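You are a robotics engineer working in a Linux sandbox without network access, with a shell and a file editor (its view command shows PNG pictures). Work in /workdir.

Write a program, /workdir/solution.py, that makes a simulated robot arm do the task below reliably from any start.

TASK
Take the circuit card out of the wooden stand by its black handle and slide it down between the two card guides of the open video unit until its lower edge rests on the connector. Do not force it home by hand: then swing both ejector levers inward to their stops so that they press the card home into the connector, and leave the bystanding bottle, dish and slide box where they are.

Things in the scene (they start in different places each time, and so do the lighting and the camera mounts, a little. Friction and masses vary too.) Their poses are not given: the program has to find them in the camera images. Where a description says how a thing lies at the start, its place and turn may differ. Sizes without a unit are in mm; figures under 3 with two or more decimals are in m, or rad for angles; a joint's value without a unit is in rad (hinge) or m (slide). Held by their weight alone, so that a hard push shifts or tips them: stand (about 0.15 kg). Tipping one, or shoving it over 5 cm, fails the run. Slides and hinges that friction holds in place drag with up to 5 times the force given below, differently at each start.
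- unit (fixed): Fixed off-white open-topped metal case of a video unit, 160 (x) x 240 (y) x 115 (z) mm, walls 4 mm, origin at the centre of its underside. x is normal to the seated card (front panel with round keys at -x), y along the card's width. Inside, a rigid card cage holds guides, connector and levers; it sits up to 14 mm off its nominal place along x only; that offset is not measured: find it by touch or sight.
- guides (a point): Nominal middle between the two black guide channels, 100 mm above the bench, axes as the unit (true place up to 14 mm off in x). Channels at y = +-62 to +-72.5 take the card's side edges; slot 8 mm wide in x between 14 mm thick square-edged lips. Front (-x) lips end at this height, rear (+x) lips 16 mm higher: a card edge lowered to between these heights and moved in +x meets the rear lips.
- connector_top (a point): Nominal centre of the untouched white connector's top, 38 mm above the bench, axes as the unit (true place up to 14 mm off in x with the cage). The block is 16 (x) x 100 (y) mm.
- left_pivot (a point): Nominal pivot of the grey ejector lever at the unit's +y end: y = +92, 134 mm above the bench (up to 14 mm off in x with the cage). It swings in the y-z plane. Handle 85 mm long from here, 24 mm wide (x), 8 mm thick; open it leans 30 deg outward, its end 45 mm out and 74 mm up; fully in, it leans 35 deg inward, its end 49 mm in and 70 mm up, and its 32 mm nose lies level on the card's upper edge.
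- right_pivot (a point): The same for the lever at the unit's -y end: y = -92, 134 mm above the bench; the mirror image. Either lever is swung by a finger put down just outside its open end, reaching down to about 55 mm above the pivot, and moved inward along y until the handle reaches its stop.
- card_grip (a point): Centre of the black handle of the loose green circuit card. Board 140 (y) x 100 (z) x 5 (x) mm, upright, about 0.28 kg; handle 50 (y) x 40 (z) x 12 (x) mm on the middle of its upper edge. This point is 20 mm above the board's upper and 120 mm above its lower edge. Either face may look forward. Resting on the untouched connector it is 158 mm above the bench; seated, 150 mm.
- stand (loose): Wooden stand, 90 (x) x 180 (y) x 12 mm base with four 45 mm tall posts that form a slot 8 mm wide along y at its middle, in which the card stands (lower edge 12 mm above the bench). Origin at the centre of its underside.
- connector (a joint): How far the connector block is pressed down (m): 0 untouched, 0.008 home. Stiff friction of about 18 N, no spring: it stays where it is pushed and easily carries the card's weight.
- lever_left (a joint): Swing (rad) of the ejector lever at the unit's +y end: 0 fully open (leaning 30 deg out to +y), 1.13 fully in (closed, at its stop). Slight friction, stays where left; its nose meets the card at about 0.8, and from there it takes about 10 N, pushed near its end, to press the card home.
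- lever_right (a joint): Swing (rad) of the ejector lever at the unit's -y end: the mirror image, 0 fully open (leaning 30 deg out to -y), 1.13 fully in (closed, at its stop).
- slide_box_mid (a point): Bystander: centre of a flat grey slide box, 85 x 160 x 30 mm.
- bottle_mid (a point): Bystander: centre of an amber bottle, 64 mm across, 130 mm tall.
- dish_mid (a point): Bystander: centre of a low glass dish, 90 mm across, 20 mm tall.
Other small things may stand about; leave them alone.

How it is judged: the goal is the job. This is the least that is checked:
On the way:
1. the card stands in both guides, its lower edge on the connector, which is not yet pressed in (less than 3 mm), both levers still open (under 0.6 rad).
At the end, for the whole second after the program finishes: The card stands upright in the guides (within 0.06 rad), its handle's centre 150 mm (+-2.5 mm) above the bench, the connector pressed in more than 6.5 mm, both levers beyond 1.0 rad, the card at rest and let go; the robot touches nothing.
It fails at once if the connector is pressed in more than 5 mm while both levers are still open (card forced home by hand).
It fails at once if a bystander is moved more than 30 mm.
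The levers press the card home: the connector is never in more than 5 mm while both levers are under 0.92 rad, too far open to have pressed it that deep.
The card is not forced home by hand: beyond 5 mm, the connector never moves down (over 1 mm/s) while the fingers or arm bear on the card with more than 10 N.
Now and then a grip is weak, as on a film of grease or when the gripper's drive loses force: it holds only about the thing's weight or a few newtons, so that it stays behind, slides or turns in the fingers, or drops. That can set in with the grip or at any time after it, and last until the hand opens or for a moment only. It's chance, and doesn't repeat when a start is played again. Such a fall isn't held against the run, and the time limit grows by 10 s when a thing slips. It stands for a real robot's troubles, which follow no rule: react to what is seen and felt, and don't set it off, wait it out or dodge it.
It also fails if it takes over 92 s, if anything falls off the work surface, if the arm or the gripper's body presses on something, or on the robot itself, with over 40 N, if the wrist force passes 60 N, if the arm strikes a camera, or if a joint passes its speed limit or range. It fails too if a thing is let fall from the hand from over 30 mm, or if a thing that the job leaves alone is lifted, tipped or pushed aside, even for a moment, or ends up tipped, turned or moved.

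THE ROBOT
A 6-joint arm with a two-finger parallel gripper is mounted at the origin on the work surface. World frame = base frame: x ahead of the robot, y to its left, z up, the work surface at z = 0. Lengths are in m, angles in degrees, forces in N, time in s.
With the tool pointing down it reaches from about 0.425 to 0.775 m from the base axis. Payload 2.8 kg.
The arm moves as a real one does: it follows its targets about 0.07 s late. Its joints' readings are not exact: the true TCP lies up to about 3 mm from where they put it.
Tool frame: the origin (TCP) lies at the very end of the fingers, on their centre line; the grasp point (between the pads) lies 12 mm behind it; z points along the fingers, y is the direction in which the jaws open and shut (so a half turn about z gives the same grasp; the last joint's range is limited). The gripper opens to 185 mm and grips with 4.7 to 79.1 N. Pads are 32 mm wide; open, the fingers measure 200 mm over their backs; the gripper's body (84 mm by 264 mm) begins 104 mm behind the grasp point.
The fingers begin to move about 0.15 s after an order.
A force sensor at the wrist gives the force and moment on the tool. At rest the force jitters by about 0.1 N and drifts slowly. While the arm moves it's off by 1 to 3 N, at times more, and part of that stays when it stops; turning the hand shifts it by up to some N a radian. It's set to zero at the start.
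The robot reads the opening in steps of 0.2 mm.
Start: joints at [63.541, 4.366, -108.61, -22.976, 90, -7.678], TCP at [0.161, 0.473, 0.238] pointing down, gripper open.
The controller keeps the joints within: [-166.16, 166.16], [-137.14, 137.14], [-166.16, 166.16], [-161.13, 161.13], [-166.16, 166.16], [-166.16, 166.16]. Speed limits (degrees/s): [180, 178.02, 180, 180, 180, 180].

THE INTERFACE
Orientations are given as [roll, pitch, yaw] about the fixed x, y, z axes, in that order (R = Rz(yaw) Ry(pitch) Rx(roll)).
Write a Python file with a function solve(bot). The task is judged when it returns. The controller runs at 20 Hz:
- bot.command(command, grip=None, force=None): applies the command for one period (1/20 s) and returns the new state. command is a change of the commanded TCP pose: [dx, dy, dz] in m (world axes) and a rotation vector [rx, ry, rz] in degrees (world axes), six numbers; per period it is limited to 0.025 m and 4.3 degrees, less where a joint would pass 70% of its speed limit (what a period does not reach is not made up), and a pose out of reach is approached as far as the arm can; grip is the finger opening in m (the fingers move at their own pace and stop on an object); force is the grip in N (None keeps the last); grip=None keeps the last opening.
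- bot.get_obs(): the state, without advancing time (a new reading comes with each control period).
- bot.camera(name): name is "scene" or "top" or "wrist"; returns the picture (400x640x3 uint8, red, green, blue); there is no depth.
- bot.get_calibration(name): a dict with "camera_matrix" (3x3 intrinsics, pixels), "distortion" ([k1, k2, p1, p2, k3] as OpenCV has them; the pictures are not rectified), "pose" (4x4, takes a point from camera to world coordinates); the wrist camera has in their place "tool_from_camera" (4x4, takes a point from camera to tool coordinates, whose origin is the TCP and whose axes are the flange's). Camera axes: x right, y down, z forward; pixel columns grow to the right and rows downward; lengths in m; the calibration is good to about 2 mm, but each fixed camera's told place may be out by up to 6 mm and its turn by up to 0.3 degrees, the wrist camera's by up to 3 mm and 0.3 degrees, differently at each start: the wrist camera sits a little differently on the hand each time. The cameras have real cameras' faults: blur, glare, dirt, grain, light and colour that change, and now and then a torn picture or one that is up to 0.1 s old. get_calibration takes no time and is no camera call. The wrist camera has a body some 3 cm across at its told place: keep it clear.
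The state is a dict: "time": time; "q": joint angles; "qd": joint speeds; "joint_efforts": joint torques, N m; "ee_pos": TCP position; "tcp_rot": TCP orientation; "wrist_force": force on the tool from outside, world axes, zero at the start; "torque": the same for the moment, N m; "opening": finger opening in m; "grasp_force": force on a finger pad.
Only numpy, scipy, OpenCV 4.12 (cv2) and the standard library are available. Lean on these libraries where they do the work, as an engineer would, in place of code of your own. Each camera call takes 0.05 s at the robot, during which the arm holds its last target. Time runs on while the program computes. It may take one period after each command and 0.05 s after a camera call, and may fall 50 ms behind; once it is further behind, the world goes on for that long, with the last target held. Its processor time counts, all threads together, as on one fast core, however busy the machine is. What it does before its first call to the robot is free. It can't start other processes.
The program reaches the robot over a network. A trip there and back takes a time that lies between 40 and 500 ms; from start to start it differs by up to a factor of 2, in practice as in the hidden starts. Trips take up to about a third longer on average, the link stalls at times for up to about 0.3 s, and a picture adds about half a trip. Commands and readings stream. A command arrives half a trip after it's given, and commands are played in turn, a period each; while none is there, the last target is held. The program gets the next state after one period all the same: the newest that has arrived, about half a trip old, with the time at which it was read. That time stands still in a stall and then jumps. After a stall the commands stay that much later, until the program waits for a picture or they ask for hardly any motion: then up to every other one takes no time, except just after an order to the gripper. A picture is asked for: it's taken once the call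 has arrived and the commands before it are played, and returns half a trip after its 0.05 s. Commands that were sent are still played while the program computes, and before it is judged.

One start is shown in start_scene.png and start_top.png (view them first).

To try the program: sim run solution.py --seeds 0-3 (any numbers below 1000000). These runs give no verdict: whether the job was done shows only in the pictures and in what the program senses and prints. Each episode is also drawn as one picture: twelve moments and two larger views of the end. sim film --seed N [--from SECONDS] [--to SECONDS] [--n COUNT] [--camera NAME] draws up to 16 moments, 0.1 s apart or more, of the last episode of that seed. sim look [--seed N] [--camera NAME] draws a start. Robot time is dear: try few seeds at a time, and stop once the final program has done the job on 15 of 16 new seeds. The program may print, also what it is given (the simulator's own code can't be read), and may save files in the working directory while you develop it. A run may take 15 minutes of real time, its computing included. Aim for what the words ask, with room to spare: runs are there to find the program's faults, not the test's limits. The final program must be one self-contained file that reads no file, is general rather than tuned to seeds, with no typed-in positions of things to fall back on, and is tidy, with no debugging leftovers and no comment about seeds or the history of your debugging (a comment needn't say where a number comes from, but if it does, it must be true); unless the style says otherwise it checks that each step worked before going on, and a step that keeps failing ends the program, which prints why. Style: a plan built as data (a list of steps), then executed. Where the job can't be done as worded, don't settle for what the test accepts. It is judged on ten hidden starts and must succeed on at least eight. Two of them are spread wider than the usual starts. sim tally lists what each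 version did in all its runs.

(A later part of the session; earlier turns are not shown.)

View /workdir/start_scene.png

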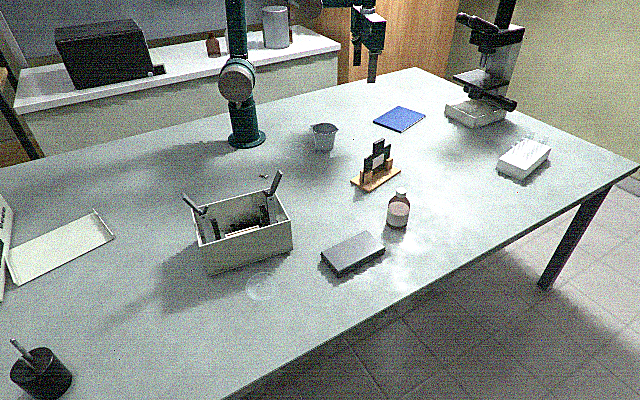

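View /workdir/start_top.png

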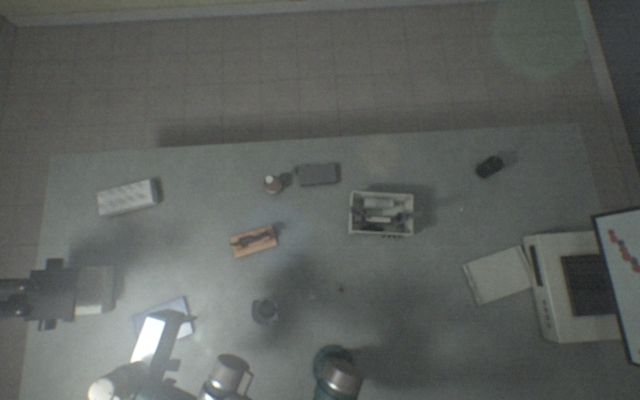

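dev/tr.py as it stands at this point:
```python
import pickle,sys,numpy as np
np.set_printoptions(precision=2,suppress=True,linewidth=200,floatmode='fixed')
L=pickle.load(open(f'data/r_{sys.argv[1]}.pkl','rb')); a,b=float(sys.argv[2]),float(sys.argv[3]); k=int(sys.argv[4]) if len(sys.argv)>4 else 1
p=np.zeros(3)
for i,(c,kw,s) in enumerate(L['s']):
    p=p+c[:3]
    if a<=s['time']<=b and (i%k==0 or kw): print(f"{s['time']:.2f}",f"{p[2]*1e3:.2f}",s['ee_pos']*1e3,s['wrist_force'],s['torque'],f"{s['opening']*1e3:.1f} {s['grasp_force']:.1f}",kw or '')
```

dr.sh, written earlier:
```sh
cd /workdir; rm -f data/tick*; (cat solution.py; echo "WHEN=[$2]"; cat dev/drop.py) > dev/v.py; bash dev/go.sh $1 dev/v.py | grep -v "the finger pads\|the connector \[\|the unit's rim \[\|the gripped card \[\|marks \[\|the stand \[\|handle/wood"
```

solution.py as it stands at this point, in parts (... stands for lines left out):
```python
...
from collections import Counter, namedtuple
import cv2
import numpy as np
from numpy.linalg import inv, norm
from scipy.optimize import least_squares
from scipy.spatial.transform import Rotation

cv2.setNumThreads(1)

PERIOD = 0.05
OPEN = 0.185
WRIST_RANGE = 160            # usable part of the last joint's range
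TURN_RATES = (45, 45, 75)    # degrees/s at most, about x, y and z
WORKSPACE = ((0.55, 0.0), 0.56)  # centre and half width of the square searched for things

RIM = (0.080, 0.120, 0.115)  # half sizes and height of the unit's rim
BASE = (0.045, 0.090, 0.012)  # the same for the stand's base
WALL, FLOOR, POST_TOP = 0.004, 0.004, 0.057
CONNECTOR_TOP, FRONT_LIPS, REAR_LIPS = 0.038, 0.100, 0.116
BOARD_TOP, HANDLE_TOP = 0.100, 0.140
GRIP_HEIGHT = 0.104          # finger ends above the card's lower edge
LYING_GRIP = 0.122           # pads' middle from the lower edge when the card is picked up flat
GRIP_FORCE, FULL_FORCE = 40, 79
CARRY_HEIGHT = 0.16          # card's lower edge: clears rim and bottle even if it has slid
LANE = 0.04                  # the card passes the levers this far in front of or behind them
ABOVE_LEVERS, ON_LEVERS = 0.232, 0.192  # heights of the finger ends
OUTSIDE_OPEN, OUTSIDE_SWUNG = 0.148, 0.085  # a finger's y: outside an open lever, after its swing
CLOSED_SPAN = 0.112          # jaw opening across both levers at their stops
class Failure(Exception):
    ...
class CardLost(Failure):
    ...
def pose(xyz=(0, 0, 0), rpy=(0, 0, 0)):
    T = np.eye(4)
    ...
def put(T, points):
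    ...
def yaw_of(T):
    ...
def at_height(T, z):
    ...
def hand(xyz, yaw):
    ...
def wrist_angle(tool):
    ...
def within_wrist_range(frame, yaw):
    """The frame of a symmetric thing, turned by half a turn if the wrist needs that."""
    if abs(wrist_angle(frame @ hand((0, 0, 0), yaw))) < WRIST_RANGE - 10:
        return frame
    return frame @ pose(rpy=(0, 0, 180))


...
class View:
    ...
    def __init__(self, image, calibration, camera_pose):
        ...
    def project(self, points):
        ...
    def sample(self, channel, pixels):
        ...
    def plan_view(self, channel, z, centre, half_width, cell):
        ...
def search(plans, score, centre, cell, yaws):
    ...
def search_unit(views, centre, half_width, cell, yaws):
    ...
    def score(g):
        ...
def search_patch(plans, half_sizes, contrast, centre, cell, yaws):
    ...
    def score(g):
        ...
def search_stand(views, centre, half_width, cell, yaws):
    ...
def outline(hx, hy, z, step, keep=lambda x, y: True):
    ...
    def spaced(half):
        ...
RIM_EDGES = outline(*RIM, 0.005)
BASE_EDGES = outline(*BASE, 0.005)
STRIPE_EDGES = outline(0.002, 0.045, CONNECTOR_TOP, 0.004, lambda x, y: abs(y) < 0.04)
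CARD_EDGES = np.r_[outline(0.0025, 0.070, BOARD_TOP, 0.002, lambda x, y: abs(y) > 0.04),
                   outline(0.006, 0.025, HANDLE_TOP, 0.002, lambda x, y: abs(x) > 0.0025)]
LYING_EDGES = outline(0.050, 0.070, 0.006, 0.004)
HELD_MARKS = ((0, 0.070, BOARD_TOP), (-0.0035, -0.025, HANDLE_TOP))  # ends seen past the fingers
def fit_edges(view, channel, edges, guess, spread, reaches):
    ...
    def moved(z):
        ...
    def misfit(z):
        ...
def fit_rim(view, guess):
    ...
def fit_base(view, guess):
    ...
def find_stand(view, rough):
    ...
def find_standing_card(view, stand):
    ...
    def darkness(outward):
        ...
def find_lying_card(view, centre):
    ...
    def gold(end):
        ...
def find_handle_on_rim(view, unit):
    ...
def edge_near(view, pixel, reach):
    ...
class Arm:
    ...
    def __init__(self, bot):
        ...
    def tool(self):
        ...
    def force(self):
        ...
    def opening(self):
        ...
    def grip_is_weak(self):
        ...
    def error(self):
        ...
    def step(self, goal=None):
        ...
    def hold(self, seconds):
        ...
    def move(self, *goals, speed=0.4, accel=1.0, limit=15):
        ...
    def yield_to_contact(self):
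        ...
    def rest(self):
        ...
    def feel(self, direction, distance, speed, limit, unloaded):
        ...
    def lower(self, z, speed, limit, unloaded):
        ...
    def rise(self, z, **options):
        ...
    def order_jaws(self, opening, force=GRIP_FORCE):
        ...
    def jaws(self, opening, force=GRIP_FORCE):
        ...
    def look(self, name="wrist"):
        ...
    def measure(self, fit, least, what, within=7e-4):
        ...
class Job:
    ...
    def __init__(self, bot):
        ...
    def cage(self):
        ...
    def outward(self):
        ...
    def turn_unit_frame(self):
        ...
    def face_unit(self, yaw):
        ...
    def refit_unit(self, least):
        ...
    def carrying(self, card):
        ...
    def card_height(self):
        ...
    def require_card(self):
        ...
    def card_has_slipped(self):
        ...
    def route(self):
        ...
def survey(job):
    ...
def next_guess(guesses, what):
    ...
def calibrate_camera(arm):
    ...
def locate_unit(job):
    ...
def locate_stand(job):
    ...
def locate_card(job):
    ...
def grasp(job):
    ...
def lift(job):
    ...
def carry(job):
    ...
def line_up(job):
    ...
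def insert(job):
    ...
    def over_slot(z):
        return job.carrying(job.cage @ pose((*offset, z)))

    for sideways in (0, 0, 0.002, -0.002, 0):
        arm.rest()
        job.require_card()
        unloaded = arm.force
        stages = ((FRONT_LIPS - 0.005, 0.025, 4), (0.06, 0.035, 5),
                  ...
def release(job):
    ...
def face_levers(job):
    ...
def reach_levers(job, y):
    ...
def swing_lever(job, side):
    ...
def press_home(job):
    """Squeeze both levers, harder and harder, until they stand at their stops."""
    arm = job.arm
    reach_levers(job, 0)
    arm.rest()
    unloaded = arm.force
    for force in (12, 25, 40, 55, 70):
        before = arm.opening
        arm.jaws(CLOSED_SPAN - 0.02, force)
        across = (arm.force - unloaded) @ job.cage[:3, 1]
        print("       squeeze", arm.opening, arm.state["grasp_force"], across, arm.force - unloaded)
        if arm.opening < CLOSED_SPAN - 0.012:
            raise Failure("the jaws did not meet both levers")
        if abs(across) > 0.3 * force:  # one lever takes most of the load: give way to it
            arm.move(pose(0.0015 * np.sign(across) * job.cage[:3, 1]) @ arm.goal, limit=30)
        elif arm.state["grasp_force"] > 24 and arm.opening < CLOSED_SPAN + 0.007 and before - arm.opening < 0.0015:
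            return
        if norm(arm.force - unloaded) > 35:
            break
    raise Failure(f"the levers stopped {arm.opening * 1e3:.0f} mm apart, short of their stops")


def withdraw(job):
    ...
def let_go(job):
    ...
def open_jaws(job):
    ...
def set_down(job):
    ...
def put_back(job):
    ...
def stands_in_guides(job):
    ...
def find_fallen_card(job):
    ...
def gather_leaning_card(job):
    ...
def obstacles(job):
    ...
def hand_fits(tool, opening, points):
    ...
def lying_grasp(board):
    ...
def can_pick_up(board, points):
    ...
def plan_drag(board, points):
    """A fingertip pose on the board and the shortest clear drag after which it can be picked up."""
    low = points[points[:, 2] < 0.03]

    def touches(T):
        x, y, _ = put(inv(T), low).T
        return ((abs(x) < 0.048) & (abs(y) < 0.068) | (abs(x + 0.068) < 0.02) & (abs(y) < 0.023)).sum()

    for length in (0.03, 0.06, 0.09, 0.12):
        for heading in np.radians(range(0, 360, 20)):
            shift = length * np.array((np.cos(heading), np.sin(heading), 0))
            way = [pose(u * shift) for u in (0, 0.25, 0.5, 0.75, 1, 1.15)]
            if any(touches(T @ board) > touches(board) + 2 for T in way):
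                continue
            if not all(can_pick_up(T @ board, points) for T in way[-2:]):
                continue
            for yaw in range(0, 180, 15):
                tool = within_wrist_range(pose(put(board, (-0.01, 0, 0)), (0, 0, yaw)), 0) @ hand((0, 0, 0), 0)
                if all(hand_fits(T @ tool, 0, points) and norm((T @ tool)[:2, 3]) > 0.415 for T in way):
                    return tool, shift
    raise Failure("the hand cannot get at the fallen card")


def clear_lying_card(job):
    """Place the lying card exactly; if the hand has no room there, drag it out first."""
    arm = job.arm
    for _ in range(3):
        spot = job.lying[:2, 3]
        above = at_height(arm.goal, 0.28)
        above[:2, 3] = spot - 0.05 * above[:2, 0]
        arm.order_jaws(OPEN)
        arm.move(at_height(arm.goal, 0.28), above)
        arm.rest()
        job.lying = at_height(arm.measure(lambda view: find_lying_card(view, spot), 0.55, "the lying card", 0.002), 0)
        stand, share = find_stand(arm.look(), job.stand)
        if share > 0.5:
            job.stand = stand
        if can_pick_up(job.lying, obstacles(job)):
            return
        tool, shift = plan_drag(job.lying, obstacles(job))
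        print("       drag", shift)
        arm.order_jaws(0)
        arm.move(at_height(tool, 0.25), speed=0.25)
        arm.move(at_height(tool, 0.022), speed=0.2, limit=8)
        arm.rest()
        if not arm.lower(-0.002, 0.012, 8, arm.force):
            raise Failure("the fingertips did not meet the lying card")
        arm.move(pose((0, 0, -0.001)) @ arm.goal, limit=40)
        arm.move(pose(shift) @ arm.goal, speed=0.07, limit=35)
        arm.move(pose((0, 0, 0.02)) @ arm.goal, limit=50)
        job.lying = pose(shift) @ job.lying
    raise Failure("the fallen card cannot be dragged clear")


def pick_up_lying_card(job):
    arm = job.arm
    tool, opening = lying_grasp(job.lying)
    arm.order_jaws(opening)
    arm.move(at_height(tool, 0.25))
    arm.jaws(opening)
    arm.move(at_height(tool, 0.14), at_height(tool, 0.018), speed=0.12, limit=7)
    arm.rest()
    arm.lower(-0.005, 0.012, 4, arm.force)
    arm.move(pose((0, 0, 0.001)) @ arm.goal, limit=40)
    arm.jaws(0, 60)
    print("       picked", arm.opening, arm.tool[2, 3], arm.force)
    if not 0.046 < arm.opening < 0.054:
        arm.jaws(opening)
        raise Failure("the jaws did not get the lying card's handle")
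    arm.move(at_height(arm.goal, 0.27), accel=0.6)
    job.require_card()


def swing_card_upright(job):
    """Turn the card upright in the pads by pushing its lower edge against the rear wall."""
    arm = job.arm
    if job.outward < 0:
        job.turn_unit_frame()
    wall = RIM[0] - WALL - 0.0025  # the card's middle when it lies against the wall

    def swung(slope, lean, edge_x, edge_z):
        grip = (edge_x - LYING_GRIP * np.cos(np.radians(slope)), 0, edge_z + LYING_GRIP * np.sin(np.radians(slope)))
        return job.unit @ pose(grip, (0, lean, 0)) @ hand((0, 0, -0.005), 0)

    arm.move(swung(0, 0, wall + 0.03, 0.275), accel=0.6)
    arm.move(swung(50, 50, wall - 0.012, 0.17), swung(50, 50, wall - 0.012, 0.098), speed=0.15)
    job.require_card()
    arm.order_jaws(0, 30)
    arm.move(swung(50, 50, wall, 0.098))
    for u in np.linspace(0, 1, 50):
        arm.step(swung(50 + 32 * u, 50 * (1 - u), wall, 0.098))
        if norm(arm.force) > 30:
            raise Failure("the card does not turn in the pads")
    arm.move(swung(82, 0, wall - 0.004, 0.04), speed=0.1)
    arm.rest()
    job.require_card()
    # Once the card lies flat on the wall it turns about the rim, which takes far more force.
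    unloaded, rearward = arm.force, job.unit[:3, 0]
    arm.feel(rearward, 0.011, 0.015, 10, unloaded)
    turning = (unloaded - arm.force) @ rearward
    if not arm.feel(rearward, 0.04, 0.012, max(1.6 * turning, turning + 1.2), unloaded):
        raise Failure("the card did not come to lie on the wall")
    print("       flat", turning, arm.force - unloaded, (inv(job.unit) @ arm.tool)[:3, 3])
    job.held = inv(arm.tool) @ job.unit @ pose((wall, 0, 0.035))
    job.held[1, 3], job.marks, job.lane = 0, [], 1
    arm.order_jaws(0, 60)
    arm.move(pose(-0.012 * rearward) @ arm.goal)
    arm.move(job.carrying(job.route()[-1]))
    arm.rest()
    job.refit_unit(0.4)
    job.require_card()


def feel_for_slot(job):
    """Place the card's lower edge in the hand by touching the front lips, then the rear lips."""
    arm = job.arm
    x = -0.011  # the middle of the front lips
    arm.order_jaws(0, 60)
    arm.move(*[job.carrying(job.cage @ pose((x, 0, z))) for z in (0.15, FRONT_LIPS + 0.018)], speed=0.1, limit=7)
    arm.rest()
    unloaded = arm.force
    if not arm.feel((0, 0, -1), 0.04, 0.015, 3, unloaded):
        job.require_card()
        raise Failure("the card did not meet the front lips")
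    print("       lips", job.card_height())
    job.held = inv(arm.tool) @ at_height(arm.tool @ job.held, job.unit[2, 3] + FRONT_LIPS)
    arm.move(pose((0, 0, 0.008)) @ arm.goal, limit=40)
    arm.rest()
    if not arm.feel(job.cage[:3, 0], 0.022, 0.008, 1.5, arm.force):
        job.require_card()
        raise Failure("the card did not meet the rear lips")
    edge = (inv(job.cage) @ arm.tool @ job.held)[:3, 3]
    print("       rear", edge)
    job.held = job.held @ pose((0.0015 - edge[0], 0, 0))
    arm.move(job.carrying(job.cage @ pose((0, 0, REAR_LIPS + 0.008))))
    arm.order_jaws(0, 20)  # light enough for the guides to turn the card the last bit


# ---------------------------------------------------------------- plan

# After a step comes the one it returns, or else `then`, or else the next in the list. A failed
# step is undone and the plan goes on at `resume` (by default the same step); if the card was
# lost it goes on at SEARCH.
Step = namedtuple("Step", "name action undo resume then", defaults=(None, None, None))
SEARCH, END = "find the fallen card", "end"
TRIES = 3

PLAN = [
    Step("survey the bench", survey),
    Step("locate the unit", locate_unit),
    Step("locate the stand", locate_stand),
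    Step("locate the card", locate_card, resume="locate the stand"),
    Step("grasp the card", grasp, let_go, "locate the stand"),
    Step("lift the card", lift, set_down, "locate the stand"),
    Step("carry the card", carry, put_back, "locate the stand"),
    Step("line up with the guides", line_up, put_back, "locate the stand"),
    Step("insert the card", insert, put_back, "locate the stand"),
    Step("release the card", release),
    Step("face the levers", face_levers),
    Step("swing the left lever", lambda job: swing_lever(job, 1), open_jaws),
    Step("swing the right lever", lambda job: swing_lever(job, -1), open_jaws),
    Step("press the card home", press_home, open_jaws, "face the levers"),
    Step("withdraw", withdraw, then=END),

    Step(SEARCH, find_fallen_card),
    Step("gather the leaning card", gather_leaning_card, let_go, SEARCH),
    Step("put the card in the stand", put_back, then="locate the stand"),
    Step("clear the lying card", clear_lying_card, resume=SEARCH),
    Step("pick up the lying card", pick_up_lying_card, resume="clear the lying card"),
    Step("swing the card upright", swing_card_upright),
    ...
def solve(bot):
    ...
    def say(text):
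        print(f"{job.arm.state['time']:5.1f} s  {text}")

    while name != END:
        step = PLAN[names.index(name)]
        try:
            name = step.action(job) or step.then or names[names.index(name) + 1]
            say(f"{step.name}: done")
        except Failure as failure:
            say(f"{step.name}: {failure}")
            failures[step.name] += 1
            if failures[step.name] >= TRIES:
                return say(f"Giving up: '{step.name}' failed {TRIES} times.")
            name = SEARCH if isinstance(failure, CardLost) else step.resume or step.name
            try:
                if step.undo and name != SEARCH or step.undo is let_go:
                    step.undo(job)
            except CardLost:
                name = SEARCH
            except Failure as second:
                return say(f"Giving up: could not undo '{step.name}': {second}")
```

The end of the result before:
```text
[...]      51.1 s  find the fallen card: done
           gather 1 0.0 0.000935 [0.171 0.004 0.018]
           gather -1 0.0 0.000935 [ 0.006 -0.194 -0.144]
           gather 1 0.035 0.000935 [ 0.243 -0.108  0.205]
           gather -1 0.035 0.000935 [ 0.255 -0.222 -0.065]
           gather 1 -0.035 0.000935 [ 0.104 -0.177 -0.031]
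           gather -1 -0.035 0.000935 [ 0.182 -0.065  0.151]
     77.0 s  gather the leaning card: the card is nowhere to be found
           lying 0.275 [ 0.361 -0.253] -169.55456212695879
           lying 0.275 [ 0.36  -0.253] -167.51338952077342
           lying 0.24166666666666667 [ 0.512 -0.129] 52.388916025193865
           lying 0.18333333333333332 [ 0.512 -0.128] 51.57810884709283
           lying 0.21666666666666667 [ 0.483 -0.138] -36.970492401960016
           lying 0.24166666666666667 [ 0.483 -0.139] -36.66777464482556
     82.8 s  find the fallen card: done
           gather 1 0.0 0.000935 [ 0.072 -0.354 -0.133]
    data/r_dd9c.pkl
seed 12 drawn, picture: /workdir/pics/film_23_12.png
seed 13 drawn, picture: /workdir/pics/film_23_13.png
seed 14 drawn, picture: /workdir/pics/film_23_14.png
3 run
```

```bash
cd /workdir; python3 dev/tr.py 87b9 44.5 55 5; python3 - <<'E'
import pickle,cv2,numpy as np
np.set_printoptions(precision=1,suppress=True)
g=lambda r,t:[x[1] for x in pickle.load(open(f'data/r_{r}.pkl','rb'))['im'] if x[2]['time']>t][0]
cv2.imwrite('data/m.png',np.vstack([np.hstack([g('87b9',18),g('87b9',36),g('9f43',17.2)]),np.hstack([g('dd9c',15),g('dd9c',17),g('dd9c',19.2)])])[...,::-1])
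for _,_,s in pickle.load(open('data/r_87b9.pkl','rb'))['s']:
    if 47.5<s['time']<54 and round(s['time']*20)%6==0: print(round(s['time'],1),s['q'],s['qd'])
E
```

View /workdir/data/m.png

```text
44.55 -229.82 [609.08  28.98   9.77] [ 0.38 -0.31  0.58] [-0.01  0.02  0.00] 65.4 0.0 
44.80 -232.22 [609.08  28.97   7.35] [ 0.37 -0.26  0.30] [-0.01  0.03  0.01] 65.4 0.0 
45.05 -234.65 [609.09  28.98   4.95] [ 0.43 -0.18  0.06] [-0.02  0.04  0.02] 65.4 0.0 
45.30 -237.06 [609.11  28.98   2.56] [ 0.10 -0.43  0.50] [-0.01  0.02  0.01] 65.4 0.0 
45.55 -236.99 [609.19  28.98   0.67] [-17.39   1.25  22.68] [-0.11  4.51 -0.31] 65.4 11.1 
45.75 -235.99 [609.17  28.96   0.70] [-9.76  0.88 11.74] [-0.07  2.60 -0.32] 65.4 5.7 {'grip': 0, 'force': 60}
45.80 -235.99 [609.18  28.98   0.72] [-7.42  0.87 10.28] [-0.05  2.01 -0.28] 65.4 4.9 
46.05 -235.99 [609.21  28.81   0.73] [-2.11 -3.49  5.97] [-0.99  0.68 -0.07] 52.5 58.2 
46.30 -235.99 [609.20  28.81   0.73] [-2.24 -3.71  6.10] [-1.00  0.65 -0.08] 52.5 58.2 
46.55 -224.32 [607.89  29.08   1.03] [ 0.24 -0.68 -2.76] [-0.02 -0.07  0.01] 52.4 57.9 
46.80 -180.36 [604.89  29.29  28.62] [ 0.15  0.15 -2.66] [-0.03 -0.11  0.01] 52.4 57.9 
47.05 -115.24 [605.51  29.25  85.72] [-0.07 -0.61 -2.84] [-0.05 -0.12  0.01] 52.4 57.9 
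47.30 -46.51 [606.35  29.20 155.72] [ 0.23  0.46 -2.66] [-0.04 -0.10  0.02] 52.4 57.9 
47.55 7.31 [607.25  29.14 219.67] [ 0.50 -0.97 -1.23] [-0.04 -0.08  0.03] 52.4 57.9 
47.80 31.69 [608.01  29.10 260.31] [ 0.11 -0.21 -1.00] [-0.04 -0.11  0.01] 52.4 57.9 
48.05 32.31 [608.32  29.08 269.30] [-0.03 -0.26 -2.38] [-0.06 -0.09  0.01] 52.4 57.9 
48.30 32.37 [607.46  24.01 272.28] [ 0.52 -0.06 -1.74] [-0.02 -0.13  0.01] 52.4 57.9 
48.55 32.46 [601.12  12.08 271.27] [ 0.72  0.16 -1.82] [-0.07 -0.09  0.02] 52.4 57.9 
48.80 32.59 [593.50  -5.47 271.48] [ 0.80 -0.10 -1.59] [-0.07 -0.08  0.01] 52.4 57.9 
49.05 32.76 [583.69 -27.94 271.65] [ 0.12  0.41 -2.83] [-0.09 -0.07  0.01] 52.4 57.9 
49.30 32.94 [572.19 -54.21 271.84] [-0.24 -0.15 -1.71] [-0.12 -0.05  0.01] 52.4 57.9 
49.55 33.13 [559.58 -83.01 272.04] [-0.41  0.50 -2.39] [-0.15 -0.02  0.00] 52.4 57.9 
49.80 33.33 [ 546.46 -112.92  272.24] [-0.77  0.55 -2.02] [-0.14  0.01 -0.01] 52.4 57.9 
50.05 33.52 [ 533.56 -142.33  272.42] [-1.26 -2.67 -2.21] [-0.46  0.13 -0.07] 52.4 57.9 
50.30 33.70 [ 523.34 -165.61  272.51] [ 0.53 -0.06 -2.60] [-0.11  0.06  0.01] 52.4 57.9 
50.55 33.85 [ 512.21 -191.03  272.70] [ 0.30  0.62 -1.72] [-0.13  0.10 -0.00] 52.4 57.9 
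50.80 33.97 [ 502.97 -212.16  272.79] [-0.11  0.38 -1.89] [-0.10  0.11  0.01] 52.4 57.9 
51.05 34.05 [ 495.92 -228.07  272.84] [ 0.29  0.19 -2.11] [-0.09  0.13  0.00] 52.4 57.9 
51.30 34.09 [ 491.29 -237.93  272.84] [-0.41  0.22 -2.02] [-0.07  0.16  0.01] 52.4 57.9 
51.55 33.92 [ 490.33 -241.94  273.55] [-0.28  0.73 -2.07] [-0.08  0.14  0.01] 52.4 57.9 
51.80 32.92 [ 488.09 -243.34  271.78] [-0.30  0.44 -1.78] [-0.07  0.07  0.02] 52.4 57.9 
52.05 31.21 [ 487.76 -243.63  270.73] [-0.44  1.14 -1.75] [-0.10 -0.15  0.01] 52.4 57.9 
52.30 29.11 [ 487.53 -243.55  269.11] [ 0.18  0.85 -1.57] [-0.16 -0.50  0.02] 52.4 57.9 
52.55 27.04 [ 487.10 -243.38  267.23] [-0.02  0.99 -1.59] [-0.22 -0.88  0.03] 52.4 57.8 
52.80 25.38 [ 489.14 -244.52  265.48] [ 1.21  0.38 -1.28] [-0.32 -1.19  0.06] 52.4 57.8 
53.05 18.63 [ 472.97 -239.30  252.41] [-0.02  0.95 -2.54] [-0.29 -1.23  0.03] 52.4 57.8 
53.30 -12.70 [ 467.71 -236.07  231.92] [ 1.71 -0.76 -2.44] [-0.38 -1.52  0.07] 52.4 57.8 
53.55 -42.92 [ 465.78 -234.23  200.05] [ 5.84  0.67 10.11] [ 0.71 -1.45 -0.58] 50.1 59.2 
53.80 -42.60 [ 462.41 -233.40  177.82] [ 10.59 -11.36   8.77] [-1.54 -2.01  0.54] 49.7 60.4 
54.05 -50.42 [ 454.65 -227.77  181.67] [ 0.41  0.92 -2.71] [-0.30 -1.32  0.04] 49.7 59.8 
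54.30 -43.93 [ 445.35 -220.79  176.80] [ 1.25  1.17 -0.63] [-0.04 -1.24 -0.06] 49.7 59.9 
54.55 -29.57 [ 448.81 -222.38  184.06] [ 0.55  0.43 -2.57] [-0.23 -1.09  0.02] 49.7 59.8 
54.80 -10.50 [ 453.75 -225.13  201.02] [-0.53 -0.14 -2.46] [-0.18 -0.79  0.04] 49.7 59.8 
47.7 [  -3.6   20.4  -85.5  -15.7   90.1 -158.3] [ 0.  -6.4 23.  28.9  0.   0. ]
48.0 [  -3.6   19.7  -82.1  -11.5   90.1 -158.3] [ 0.   0.   0.2  1.  -0.  -0. ]
48.3 [  -4.1   19.2  -82.3  -11.5   90.1 -155.3] [-3.7 -2.9 -4.   0.1 -0.  18. ]
48.6 [  -5.6   18.1  -83.8  -11.8   90.1 -147.7] [-6.4 -4.6 -6.3 -1.8 -0.  32.5]
48.9 [  -7.9   16.6  -86.   -12.4   90.1 -136.1] [-9.1 -5.7 -7.8 -2.2  0.  44.8]
49.2 [ -11.    14.8  -88.4  -13.    90.1 -121.2] [-11.3  -6.   -8.1  -2.1  -0.   53.8]
49.5 [ -14.6   13.1  -90.7  -13.6   90.1 -104.1] [-12.9  -5.5  -7.1  -1.7   0.   58.9]
49.8 [-18.6  11.6 -92.6 -14.1  90.1 -86.2] [-13.5  -4.3  -5.4  -1.1  -0.   59.9]
50.1 [-22.3  10.6 -93.8 -14.3  90.1 -70.2] [-7.  -1.5 -1.8 -0.3  0.1 32.6]
50.4 [-25.8  10.  -94.6 -14.5  90.1 -54.5] [-11.9  -1.6  -1.8  -0.3   0.   51.1]
50.7 [-29.    9.7 -94.9 -14.5  90.1 -40.5] [-9.5 -0.4 -0.5 -0.  -0.  41.2]
51.0 [-31.5   9.6 -94.9 -14.5  90.1 -30. ] [-6.5 -0.   0.   0.1  0.  28.4]
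51.3 [-32.9   9.6 -94.9 -14.5  90.1 -23.6] [-3.1  0.1 -0.1 -0.8  0.1 13.8]
51.6 [-33.3   9.6 -94.9 -14.7  90.1 -21.7] [-0.   0.2  0.1 -0.  -0.   0.9]
51.9 [-32.8  12.3 -89.   -7.4  88.6 -20.9] [ 4.2 16.6 36.7 43.2 -8.4  4.9]
52.2 [-31.2  19.9 -73.4  10.   85.4 -18.8] [  5.9  34.7  67.6  71.  -11.4   8.7]
52.5 [-29.6  33.2 -48.2  34.4  82.2 -15.9] [  5.   55.1 103.4  92.   -9.7  10.4]
52.8 [-28.6  51.7 -11.7  62.1  80.2 -13.6] [  1.2  59.2 126.5  82.9  -3.7   4.2]
53.1 [-28.2  58.7   0.2  72.7  78.7 -12.1] [ 1.7  3.1 -1.4  9.2 -3.8  3.6]
53.4 [-27.9  54.2 -17.7  62.3  78.3 -11.6] [  0.2 -28.  -85.3 -57.5   0.5  -0.1]
53.7 [-27.8  50.7 -32.2  50.6  78.2 -11.6] [ -0.1  -2.4 -22.3 -19.6   0.1  -0.1]
```

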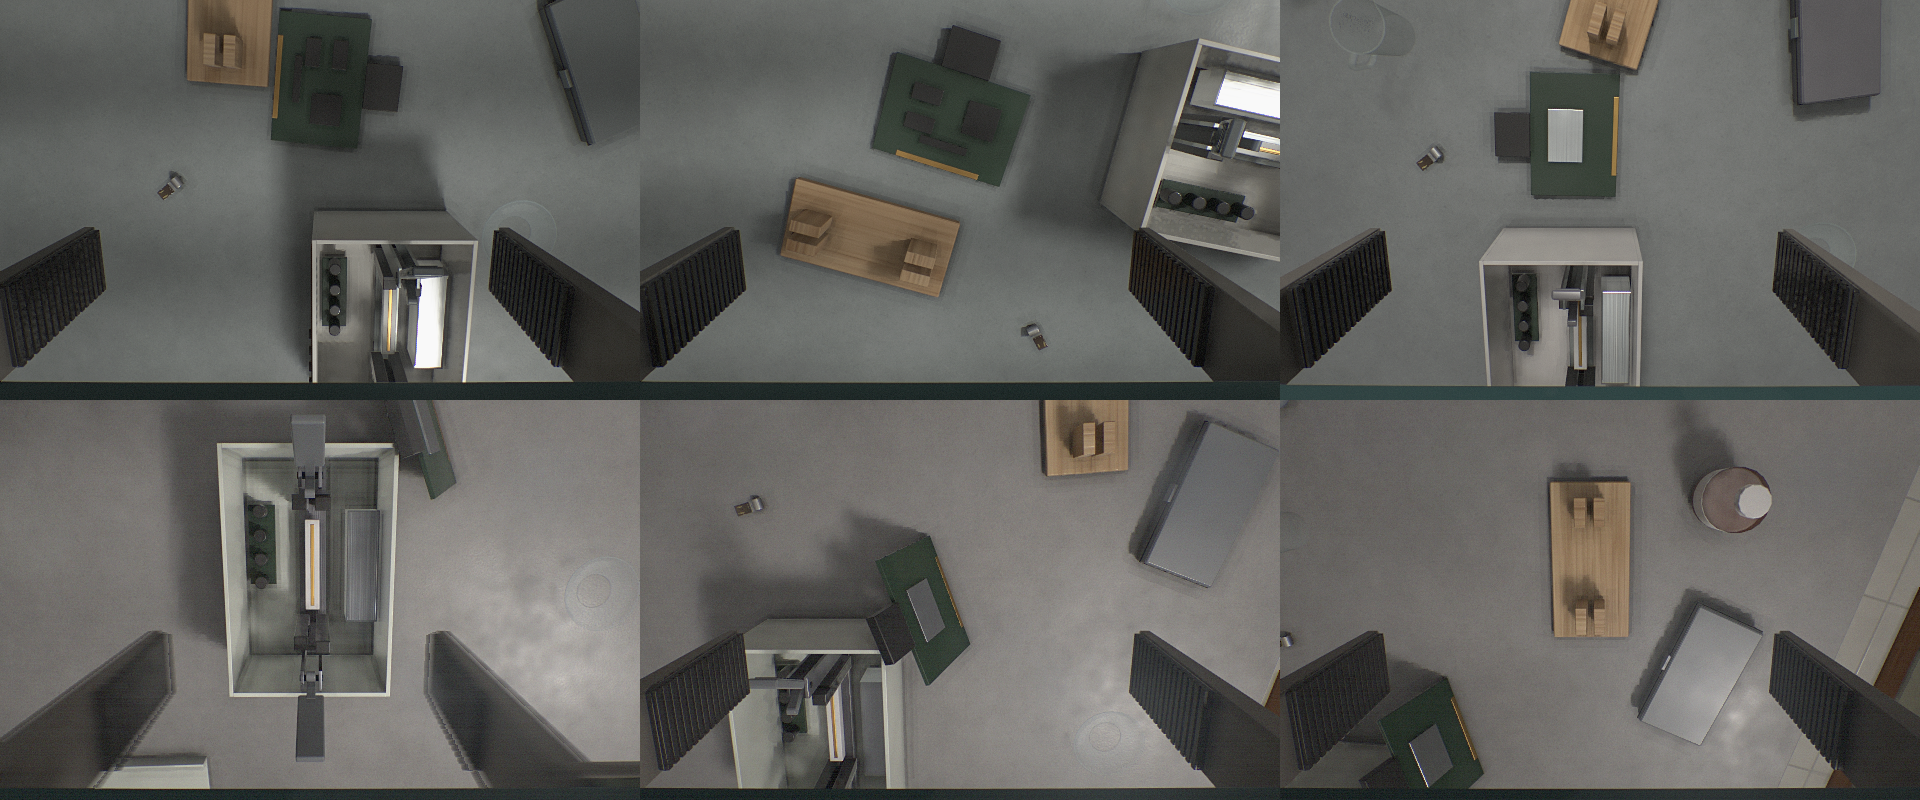

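```bash
cd /workdir; cat > dev/t9.py <<'E'
import sys,pickle; sys.path.insert(0,'.')
from solution import *
def q3(r,z,lean):
    a=np.radians(lean); x=np.sqrt(r*r-.067**2)+.28*np.sin(a)-.212*np.cos(a); h=z+.28*np.cos(a)+.212*np.sin(a)-.264
    c=(x*x+h*h-.364**2-.278**2)/(2*.364*.278); return -round(np.degrees(np.arccos(c))) if abs(c)<1 else None
for ru in (.42,.46,.5,.54,.58,.62,.66):
    print(ru,[(l,q3(ru+.073-.122*np.cos(np.radians(l)),.098+.122*np.sin(np.radians(l))+.03,l)) for l in (50,45,40,35,30,25,20)])
print([(r,q3(r,0,0)) for r in(.38,.39,.4,.41,.425)])
class J: pass
L=pickle.load(open('data/r_9f43.pkl','rb')); j=J()
def V(t):
    n,im,s,_=[x for x in L['im'] if x[2]['time']>t][0]; tool=pose(s['ee_pos'],s['tcp_rot']); return tool,View(im,L['cal']['wrist'],tool@np.array(L['cal']['wrist']['tool_from_camera']))
g=lambda t:pose((*t[:2,3],0),(0,0,yaw_of(t)-90))
t,v=V(15); j.unit=fit_rim(v,g(t))[0]; t,v=V(7); j.stand=find_stand(v,g(t))[0]; t,v=V(17.2); b=find_lying_card(v,t[:2,3])[0]; j.cage_offset=0
P=obstacles(j); print(j.unit[:2,3],j.stand[:2,3],b[:2,3]); low=P[P[:,2]<.03]
def touches(T):
    x, y, _ = put(inv(T), low).T
    return ((abs(x) < 0.048) & (abs(y) < 0.068) | (abs(x + 0.068) < 0.02) & (abs(y) < 0.023)).sum()
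for l in(.06,.09,.12,.15):
    print(l,[(h,int(max(touches(pose(u*l*np.array((np.cos(np.radians(h)),np.sin(np.radians(h)),0)))@b) for u in(.25,.5,.75,1))),can_pick_up(pose(l*np.array((np.cos(np.radians(h)),np.sin(np.radians(h)),0)))@b,P)) for h in range(-40,21,10)])
E
python3 dev/t9.py
```

```text
0.42 [(50, -54), (45, -66), (40, -77), (35, -87), (30, -96), (25, -105), (20, -113)]
0.46 [(50, -38), (45, -54), (40, -67), (35, -78), (30, -88), (25, -97), (20, -106)]
0.5 [(50, None), (45, -38), (40, -54), (35, -67), (30, -78), (25, -89), (20, -98)]
0.54 [(50, None), (45, None), (40, -38), (35, -55), (30, -68), (25, -79), (20, -90)]
0.58 [(50, None), (45, None), (40, None), (35, -38), (30, -55), (25, -69), (20, -80)]
0.62 [(50, None), (45, None), (40, None), (35, None), (30, -39), (25, -56), (20, -70)]
0.66 [(50, None), (45, None), (40, None), (35, None), (30, -5), (25, -40), (20, -57)]
[(0.38, -155), (0.39, -153), (0.4, -151), (0.41, -148), (0.425, -145)]
[ 0.42473632 -0.27897869] [0.54656816 0.11089469] [ 0.46700931 -0.05103143]
0.06 [(-40, 0, False), (-30, 0, False), (-20, 0, False), (-10, 0, False), (0, 4, False), (10, 13, False), (20, 18, False)]
0.09 [(-40, 10, False), (-30, 0, False), (-20, 0, False), (-10, 0, False), (0, 8, False), (10, 14, False), (20, 18, False)]
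0.12 [(-40, 10, False), (-30, 0, False), (-20, 0, False), (-10, 0, False), (0, 8, False), (10, 13, False), (20, 18, False)]
0.15 [(-40, 8, False), (-30, 0, True), (-20, 0, True), (-10, 0, True), (0, 6, True), (10, 14, False), (20, 17, False)]
```

```bash
cd /workdir; python3 - <<'E'
s=open('solution.py').read()
def rep(a,b):
    global s
    assert s.count(a)==1,a
    s=s.replace(a,b)
def between(a,b,new):
    global s
    i=s.index(a); j=s.index(b,i) if b else len(s); s=s[:i]+new+s[j:]
between("    for length in (0.03, 0.06, 0.09, 0.12):","            for yaw in range(0, 180, 15):",'''    for length in (0.04, 0.07, 0.10, 0.13, 0.16):
        for heading in np.radians(range(0, 360, 15)):
            shift = length * np.array((np.cos(heading), np.sin(heading), 0))
            way = [pose(u * shift) for u in (0, 0.25, 0.5, 0.75, 1 - 0.012 / length, 1)]
            if not all(can_pick_up(T @ board, points) for T in way[-2:]):
                continue
            if any(touches(T @ board) > touches(board) + 2 for T in way):
                continue
''')
rep('''            for yaw in range(0, 180, 15):
                tool = within_wrist_range(pose(put(board, (-0.01, 0, 0)), (0, 0, yaw)), 0) @ hand((0, 0, 0), 0)
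''','''            for turn in sorted(range(-90, 90, 15), key=abs):
                tool = within_wrist_range(board @ pose((-0.01, 0, 0), (0, 0, turn)), 0) @ hand((0, 0, 0), 0)
''')
rep("WRIST_RANGE = 160 ","WRIST_RANGE = 162 "); rep("< WRIST_RANGE - 10","< WRIST_RANGE - 12")
rep('''        spot = job.lying[:2, 3]
        above = at_height(arm.goal, 0.28)
        above[:2, 3] = spot - 0.05 * above[:2, 0]
        arm.order_jaws(OPEN)
        arm.move(at_height(arm.goal, 0.28), above)
''','''        spot = job.lying[:2, 3]
        arm.order_jaws(OPEN)
        arm.move(at_height(arm.goal, 0.26), at_height(lying_grasp(job.lying)[0], 0.26))
''')
rep("        arm.move(at_height(tool, 0.022), speed=0.2, limit=8)","        arm.move(at_height(tool, 0.02), speed=0.25, limit=8)")
between("    arm.move(at_height(tool, 0.14), at_height(tool, 0.018)","    # Once the card lies flat",'''    arm.move(at_height(tool, 0.012), speed=0.18, limit=7)
    arm.rest()
    arm.lower(-0.005, 0.01, 3, arm.force)
    arm.move(pose((0, 0, 0.0015)) @ arm.goal, limit=40)
    for _ in range(3):  # each closing turns a skewed card further into line
        arm.jaws(0, 60)
        print("       picked", arm.opening, arm.tool[2, 3], arm.force)
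        if abs(arm.opening - 0.05) < 0.001:
            arm.move(at_height(arm.goal, 0.26), accel=0.6)
            return job.require_card()
        arm.jaws(0.06)
    raise Failure("the jaws did not get the lying card's handle")


def swing_card_upright(job):
    """Turn the card upright in the pads by pushing its lower edge against the rear wall."""
    arm = job.arm
    if job.outward < 0:
        job.turn_unit_frame()
    wall = RIM[0] - WALL - 0.0025  # the card's middle when it lies against the wall
    rearward = job.unit[:3, 0]
    lean = np.interp(norm(job.unit[:2, 3]), (0.42, 0.66), (45, 22))  # as much as the arm's reach allows

    def arc(slope):
        return np.array((-np.cos(np.radians(slope)), 0, np.sin(np.radians(slope))))

    def pads_at(point, tilt):
        return job.unit @ pose(point, (0, tilt, 0)) @ hand((0, 0, -0.005), 0)

    start = (wall - 0.012, 0, 0.098) + LYING_GRIP * arc(lean)
    arm.move(pads_at((start[0], 0, 0.265), 0), accel=0.6)
    arm.move(pads_at(start + (0, 0, 0.03), lean), pads_at(start, lean), speed=0.15, limit=10)
    arm.rest()
    job.require_card()
    arm.order_jaws(0, 30)
    if not arm.feel(rearward, 0.03, 0.015, 1.5, arm.force):
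        raise Failure("the card's edge did not meet the wall")
    start[0] += (arm.goal - pads_at(start, lean))[:3, 3] @ rearward
    for u in np.linspace(0, 1, 60):  # a little wide and high, so that the edge drags up the wall
        point = start + 1.08 * LYING_GRIP * (arc(lean + u * (80 - lean)) - arc(lean))
        arm.step(pads_at(point + (0, 0, 0.005 * min(1, 3 * u)), lean * (1 - u)))
        if norm(arm.force) > 30:
            raise Failure("the card does not turn in the pads")
    arm.move(pose(-0.005 * rearward - (0, 0, 0.068)) @ arm.goal, speed=0.12)
    arm.rest()
    job.require_card()
''')
rep("    unloaded, rearward = arm.force, job.unit[:3, 0]\n    arm.feel(rearward, 0.011","    unloaded = arm.force\n    arm.feel(rearward, 0.012")
rep('''    Step("swing the card upright", swing_card_upright),''','''    Step("swing the card upright", swing_card_upright, tries=1),''')
rep('''    Step("gather the leaning card", gather_leaning_card, let_go, SEARCH),''','''    Step("gather the leaning card", gather_leaning_card, let_go, SEARCH, tries=2),''')
rep('''clear_lying_card, resume=SEARCH),''','''clear_lying_card, resume=SEARCH, tries=2),''')
rep('''"name action undo resume then", defaults=(None, None, None))''','''"name action undo resume then tries", defaults=(None, None, None, 3))''')
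rep("TRIES = 3\n","")
between("            failures[step.name] += 1",None,'''            failures[step.name] += 1
            lost = isinstance(failure, CardLost)
            if failures[step.name] >= (3 if lost else step.tries):
                return say(f"Giving up: '{step.name}' failed {failures[step.name]} time(s).")
            name = SEARCH if lost else step.resume or step.name
            try:
                if step.undo and not lost:
                    step.undo(job)
            except CardLost:
                name = SEARCH
            except Failure as second:
                return say(f"Giving up: could not undo '{step.name}': {second}")
''')
open('solution.py','w').write(s)
E
bash dev/dr.sh 12 19; bash dev/dr.sh 11 10
```

```text
seed 12: ran (55.51 s, 0.6 s of it while the program computed)
  peaks (forces smoothed over 0.04 s; joint_speed as a share of its limit): {'wrist_N': 8.38, 'joint_speed': 0.41}
  printed:
      0.2 s  survey the bench: done
      5.2 s  locate the unit: done
      7.6 s  locate the stand: done
      7.9 s  locate the card: done
     11.3 s  grasp the card: done
           hold [array([295.695, 110.98 ]), array([284.771, 343.958])] 39.99959170818329 [-0.42   0.102 -2.419]
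     12.2 s  lift the card: done
    drop at 19
     14.7 s  carry the card: the card fell out of the fingers
           lying 0.21666666666666667 [ 0.402 -0.206] -101.61316406305158
           lying 0.21666666666666667 [ 0.493 -0.219] -11.473502284326077
           lying 0.23333333333333334 [ 0.488 -0.24 ] -11.268623084558847
           lying 0.21666666666666667 [ 0.488 -0.24 ] -11.266900256263579
           lying 0.15833333333333333 [ 0.643 -0.103] 54.649226767404
     20.4 s  find the fallen card: done
     22.1 s  locate the stand: done
     22.4 s  locate the card: done
     25.8 s  grasp the card: done
           hold [array([295.753, 110.815]), array([284.746, 343.048])] 39.999343156814575 [-0.309 -0.118 -2.123]
     26.6 s  lift the card: done
           hold [array([295.753, 110.815]), array([284.746, 343.048])] 39.99992609024048 [-0.444  0.444 -1.989]
     29.5 s  carry the card: done
     30.4 s  line up with the guides: done
           touched True 0.039222365846276655 [-0.32   1.461  5.506] 0.011781 40.004578828811646 [-0.    -0.001  0.   ]
     37.1 s  insert the card: done
     38.3 s  release the card: done
     40.8 s  face the levers: done
     43.8 s  swing the left lever: done
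     47.6 s  swing the right lever: done
           squeeze 0.107712 8.769115191826131 5.688726383998703 [ 0.496  5.705 -3.403]
           squeeze 0.107151 19.596314029331552 4.7168786999787224 [ 3.055  4.189 -2.696]
           squeeze 0.10658999999999999 30.837601415114477 3.9331605266544445 [ 4.503  3.092 -6.121]
     52.5 s  press the card home: done
     54.1 s  withdraw: done
    data/r_8c30.pkl
seed 12 drawn, picture: /workdir/pics/film_24_12.png
1 run
seed 11: ran (78.74 s, 0.57 s of it while the program computed)
  peaks (forces smoothed over 0.04 s; joint_speed as a share of its limit): {'wrist_N': 36.55, 'joint_speed': 0.45}
  printed:
      0.2 s  survey the bench: done
      3.9 s  locate the unit: done
      5.9 s  locate the stand: done
      6.1 s  locate the card: done
      9.6 s  grasp the card: done
           hold [array([299.003, 110.918]), array([288.796, 343.174])] 39.99830961227417 [ 0.083  0.041 -2.001]
     10.4 s  lift the card: done
    drop at 10
     13.0 s  carry the card: the card fell out of the fingers
           lying 0.325 [ 0.544 -0.109] -106.63185184574425
           lying 0.175 [ 0.53  -0.104] -107.1497086646421
           lying 0.8 [ 0.496 -0.148] -34.38019326658144
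     15.9 s  find the fallen card: done
           the lying card [ 493.46 -142.95    0.    -34.69] 0.64
           the lying card [ 494.72 -141.6     0.    -34.15] 0.52
           the lying card [ 494.63 -141.59    0.    -33.84] 0.57
           drag [-0.035 -0.061  0.   ]
           the lying card [ 460.9  -203.03    0.    -32.62] 0.69
           the lying card [ 460.52 -203.08    0.    -32.85] 0.7
     27.9 s  clear the lying card: done
           picked 0.049741999999999995 0.0021551185810065963 [-0.652  0.748 -1.977]
     35.2 s  pick up the lying card: done
           flat 2.8243637171431892 [-6.926  1.986  1.698] [0.086 0.    0.154]
     48.7 s  swing the card upright: done
           lips 0.10323458405008484
           rear [0.006 0.    0.108]
     54.9 s  feel for the slot: done
           touched True 0.1158489271314512 [-2.308 -2.585 13.329] 0.049741999999999995 20.002964437007904 [-0.    -0.    -0.001]
           touched True 0.038025826199971906 [-0.64  -0.458  6.152] 0.049741999999999995 19.9995356798172 [-0.    -0.    -0.001]
     61.9 s  insert the card: done
     63.0 s  release the card: done
     63.9 s  face the levers: done
     67.1 s  swing the left lever: done
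     70.9 s  swing the right lever: done
           squeeze 0.112387 8.728200942277908 3.848914985133526 [ 3.746  2.893 -3.668]
           squeeze 0.11163899999999999 21.543311780769727 -4.7867052577890945 [-6.889 -2.928  3.714]
           squeeze 0.111078 33.65583705759491 -5.199328500213483 [-6.711 -3.412  3.474]
     75.8 s  press the card home: done
     77.4 s  withdraw: done
    data/r_4b5b.pkl
seed 11 drawn, picture: /workdir/pics/film_25_11.png
1 run
```

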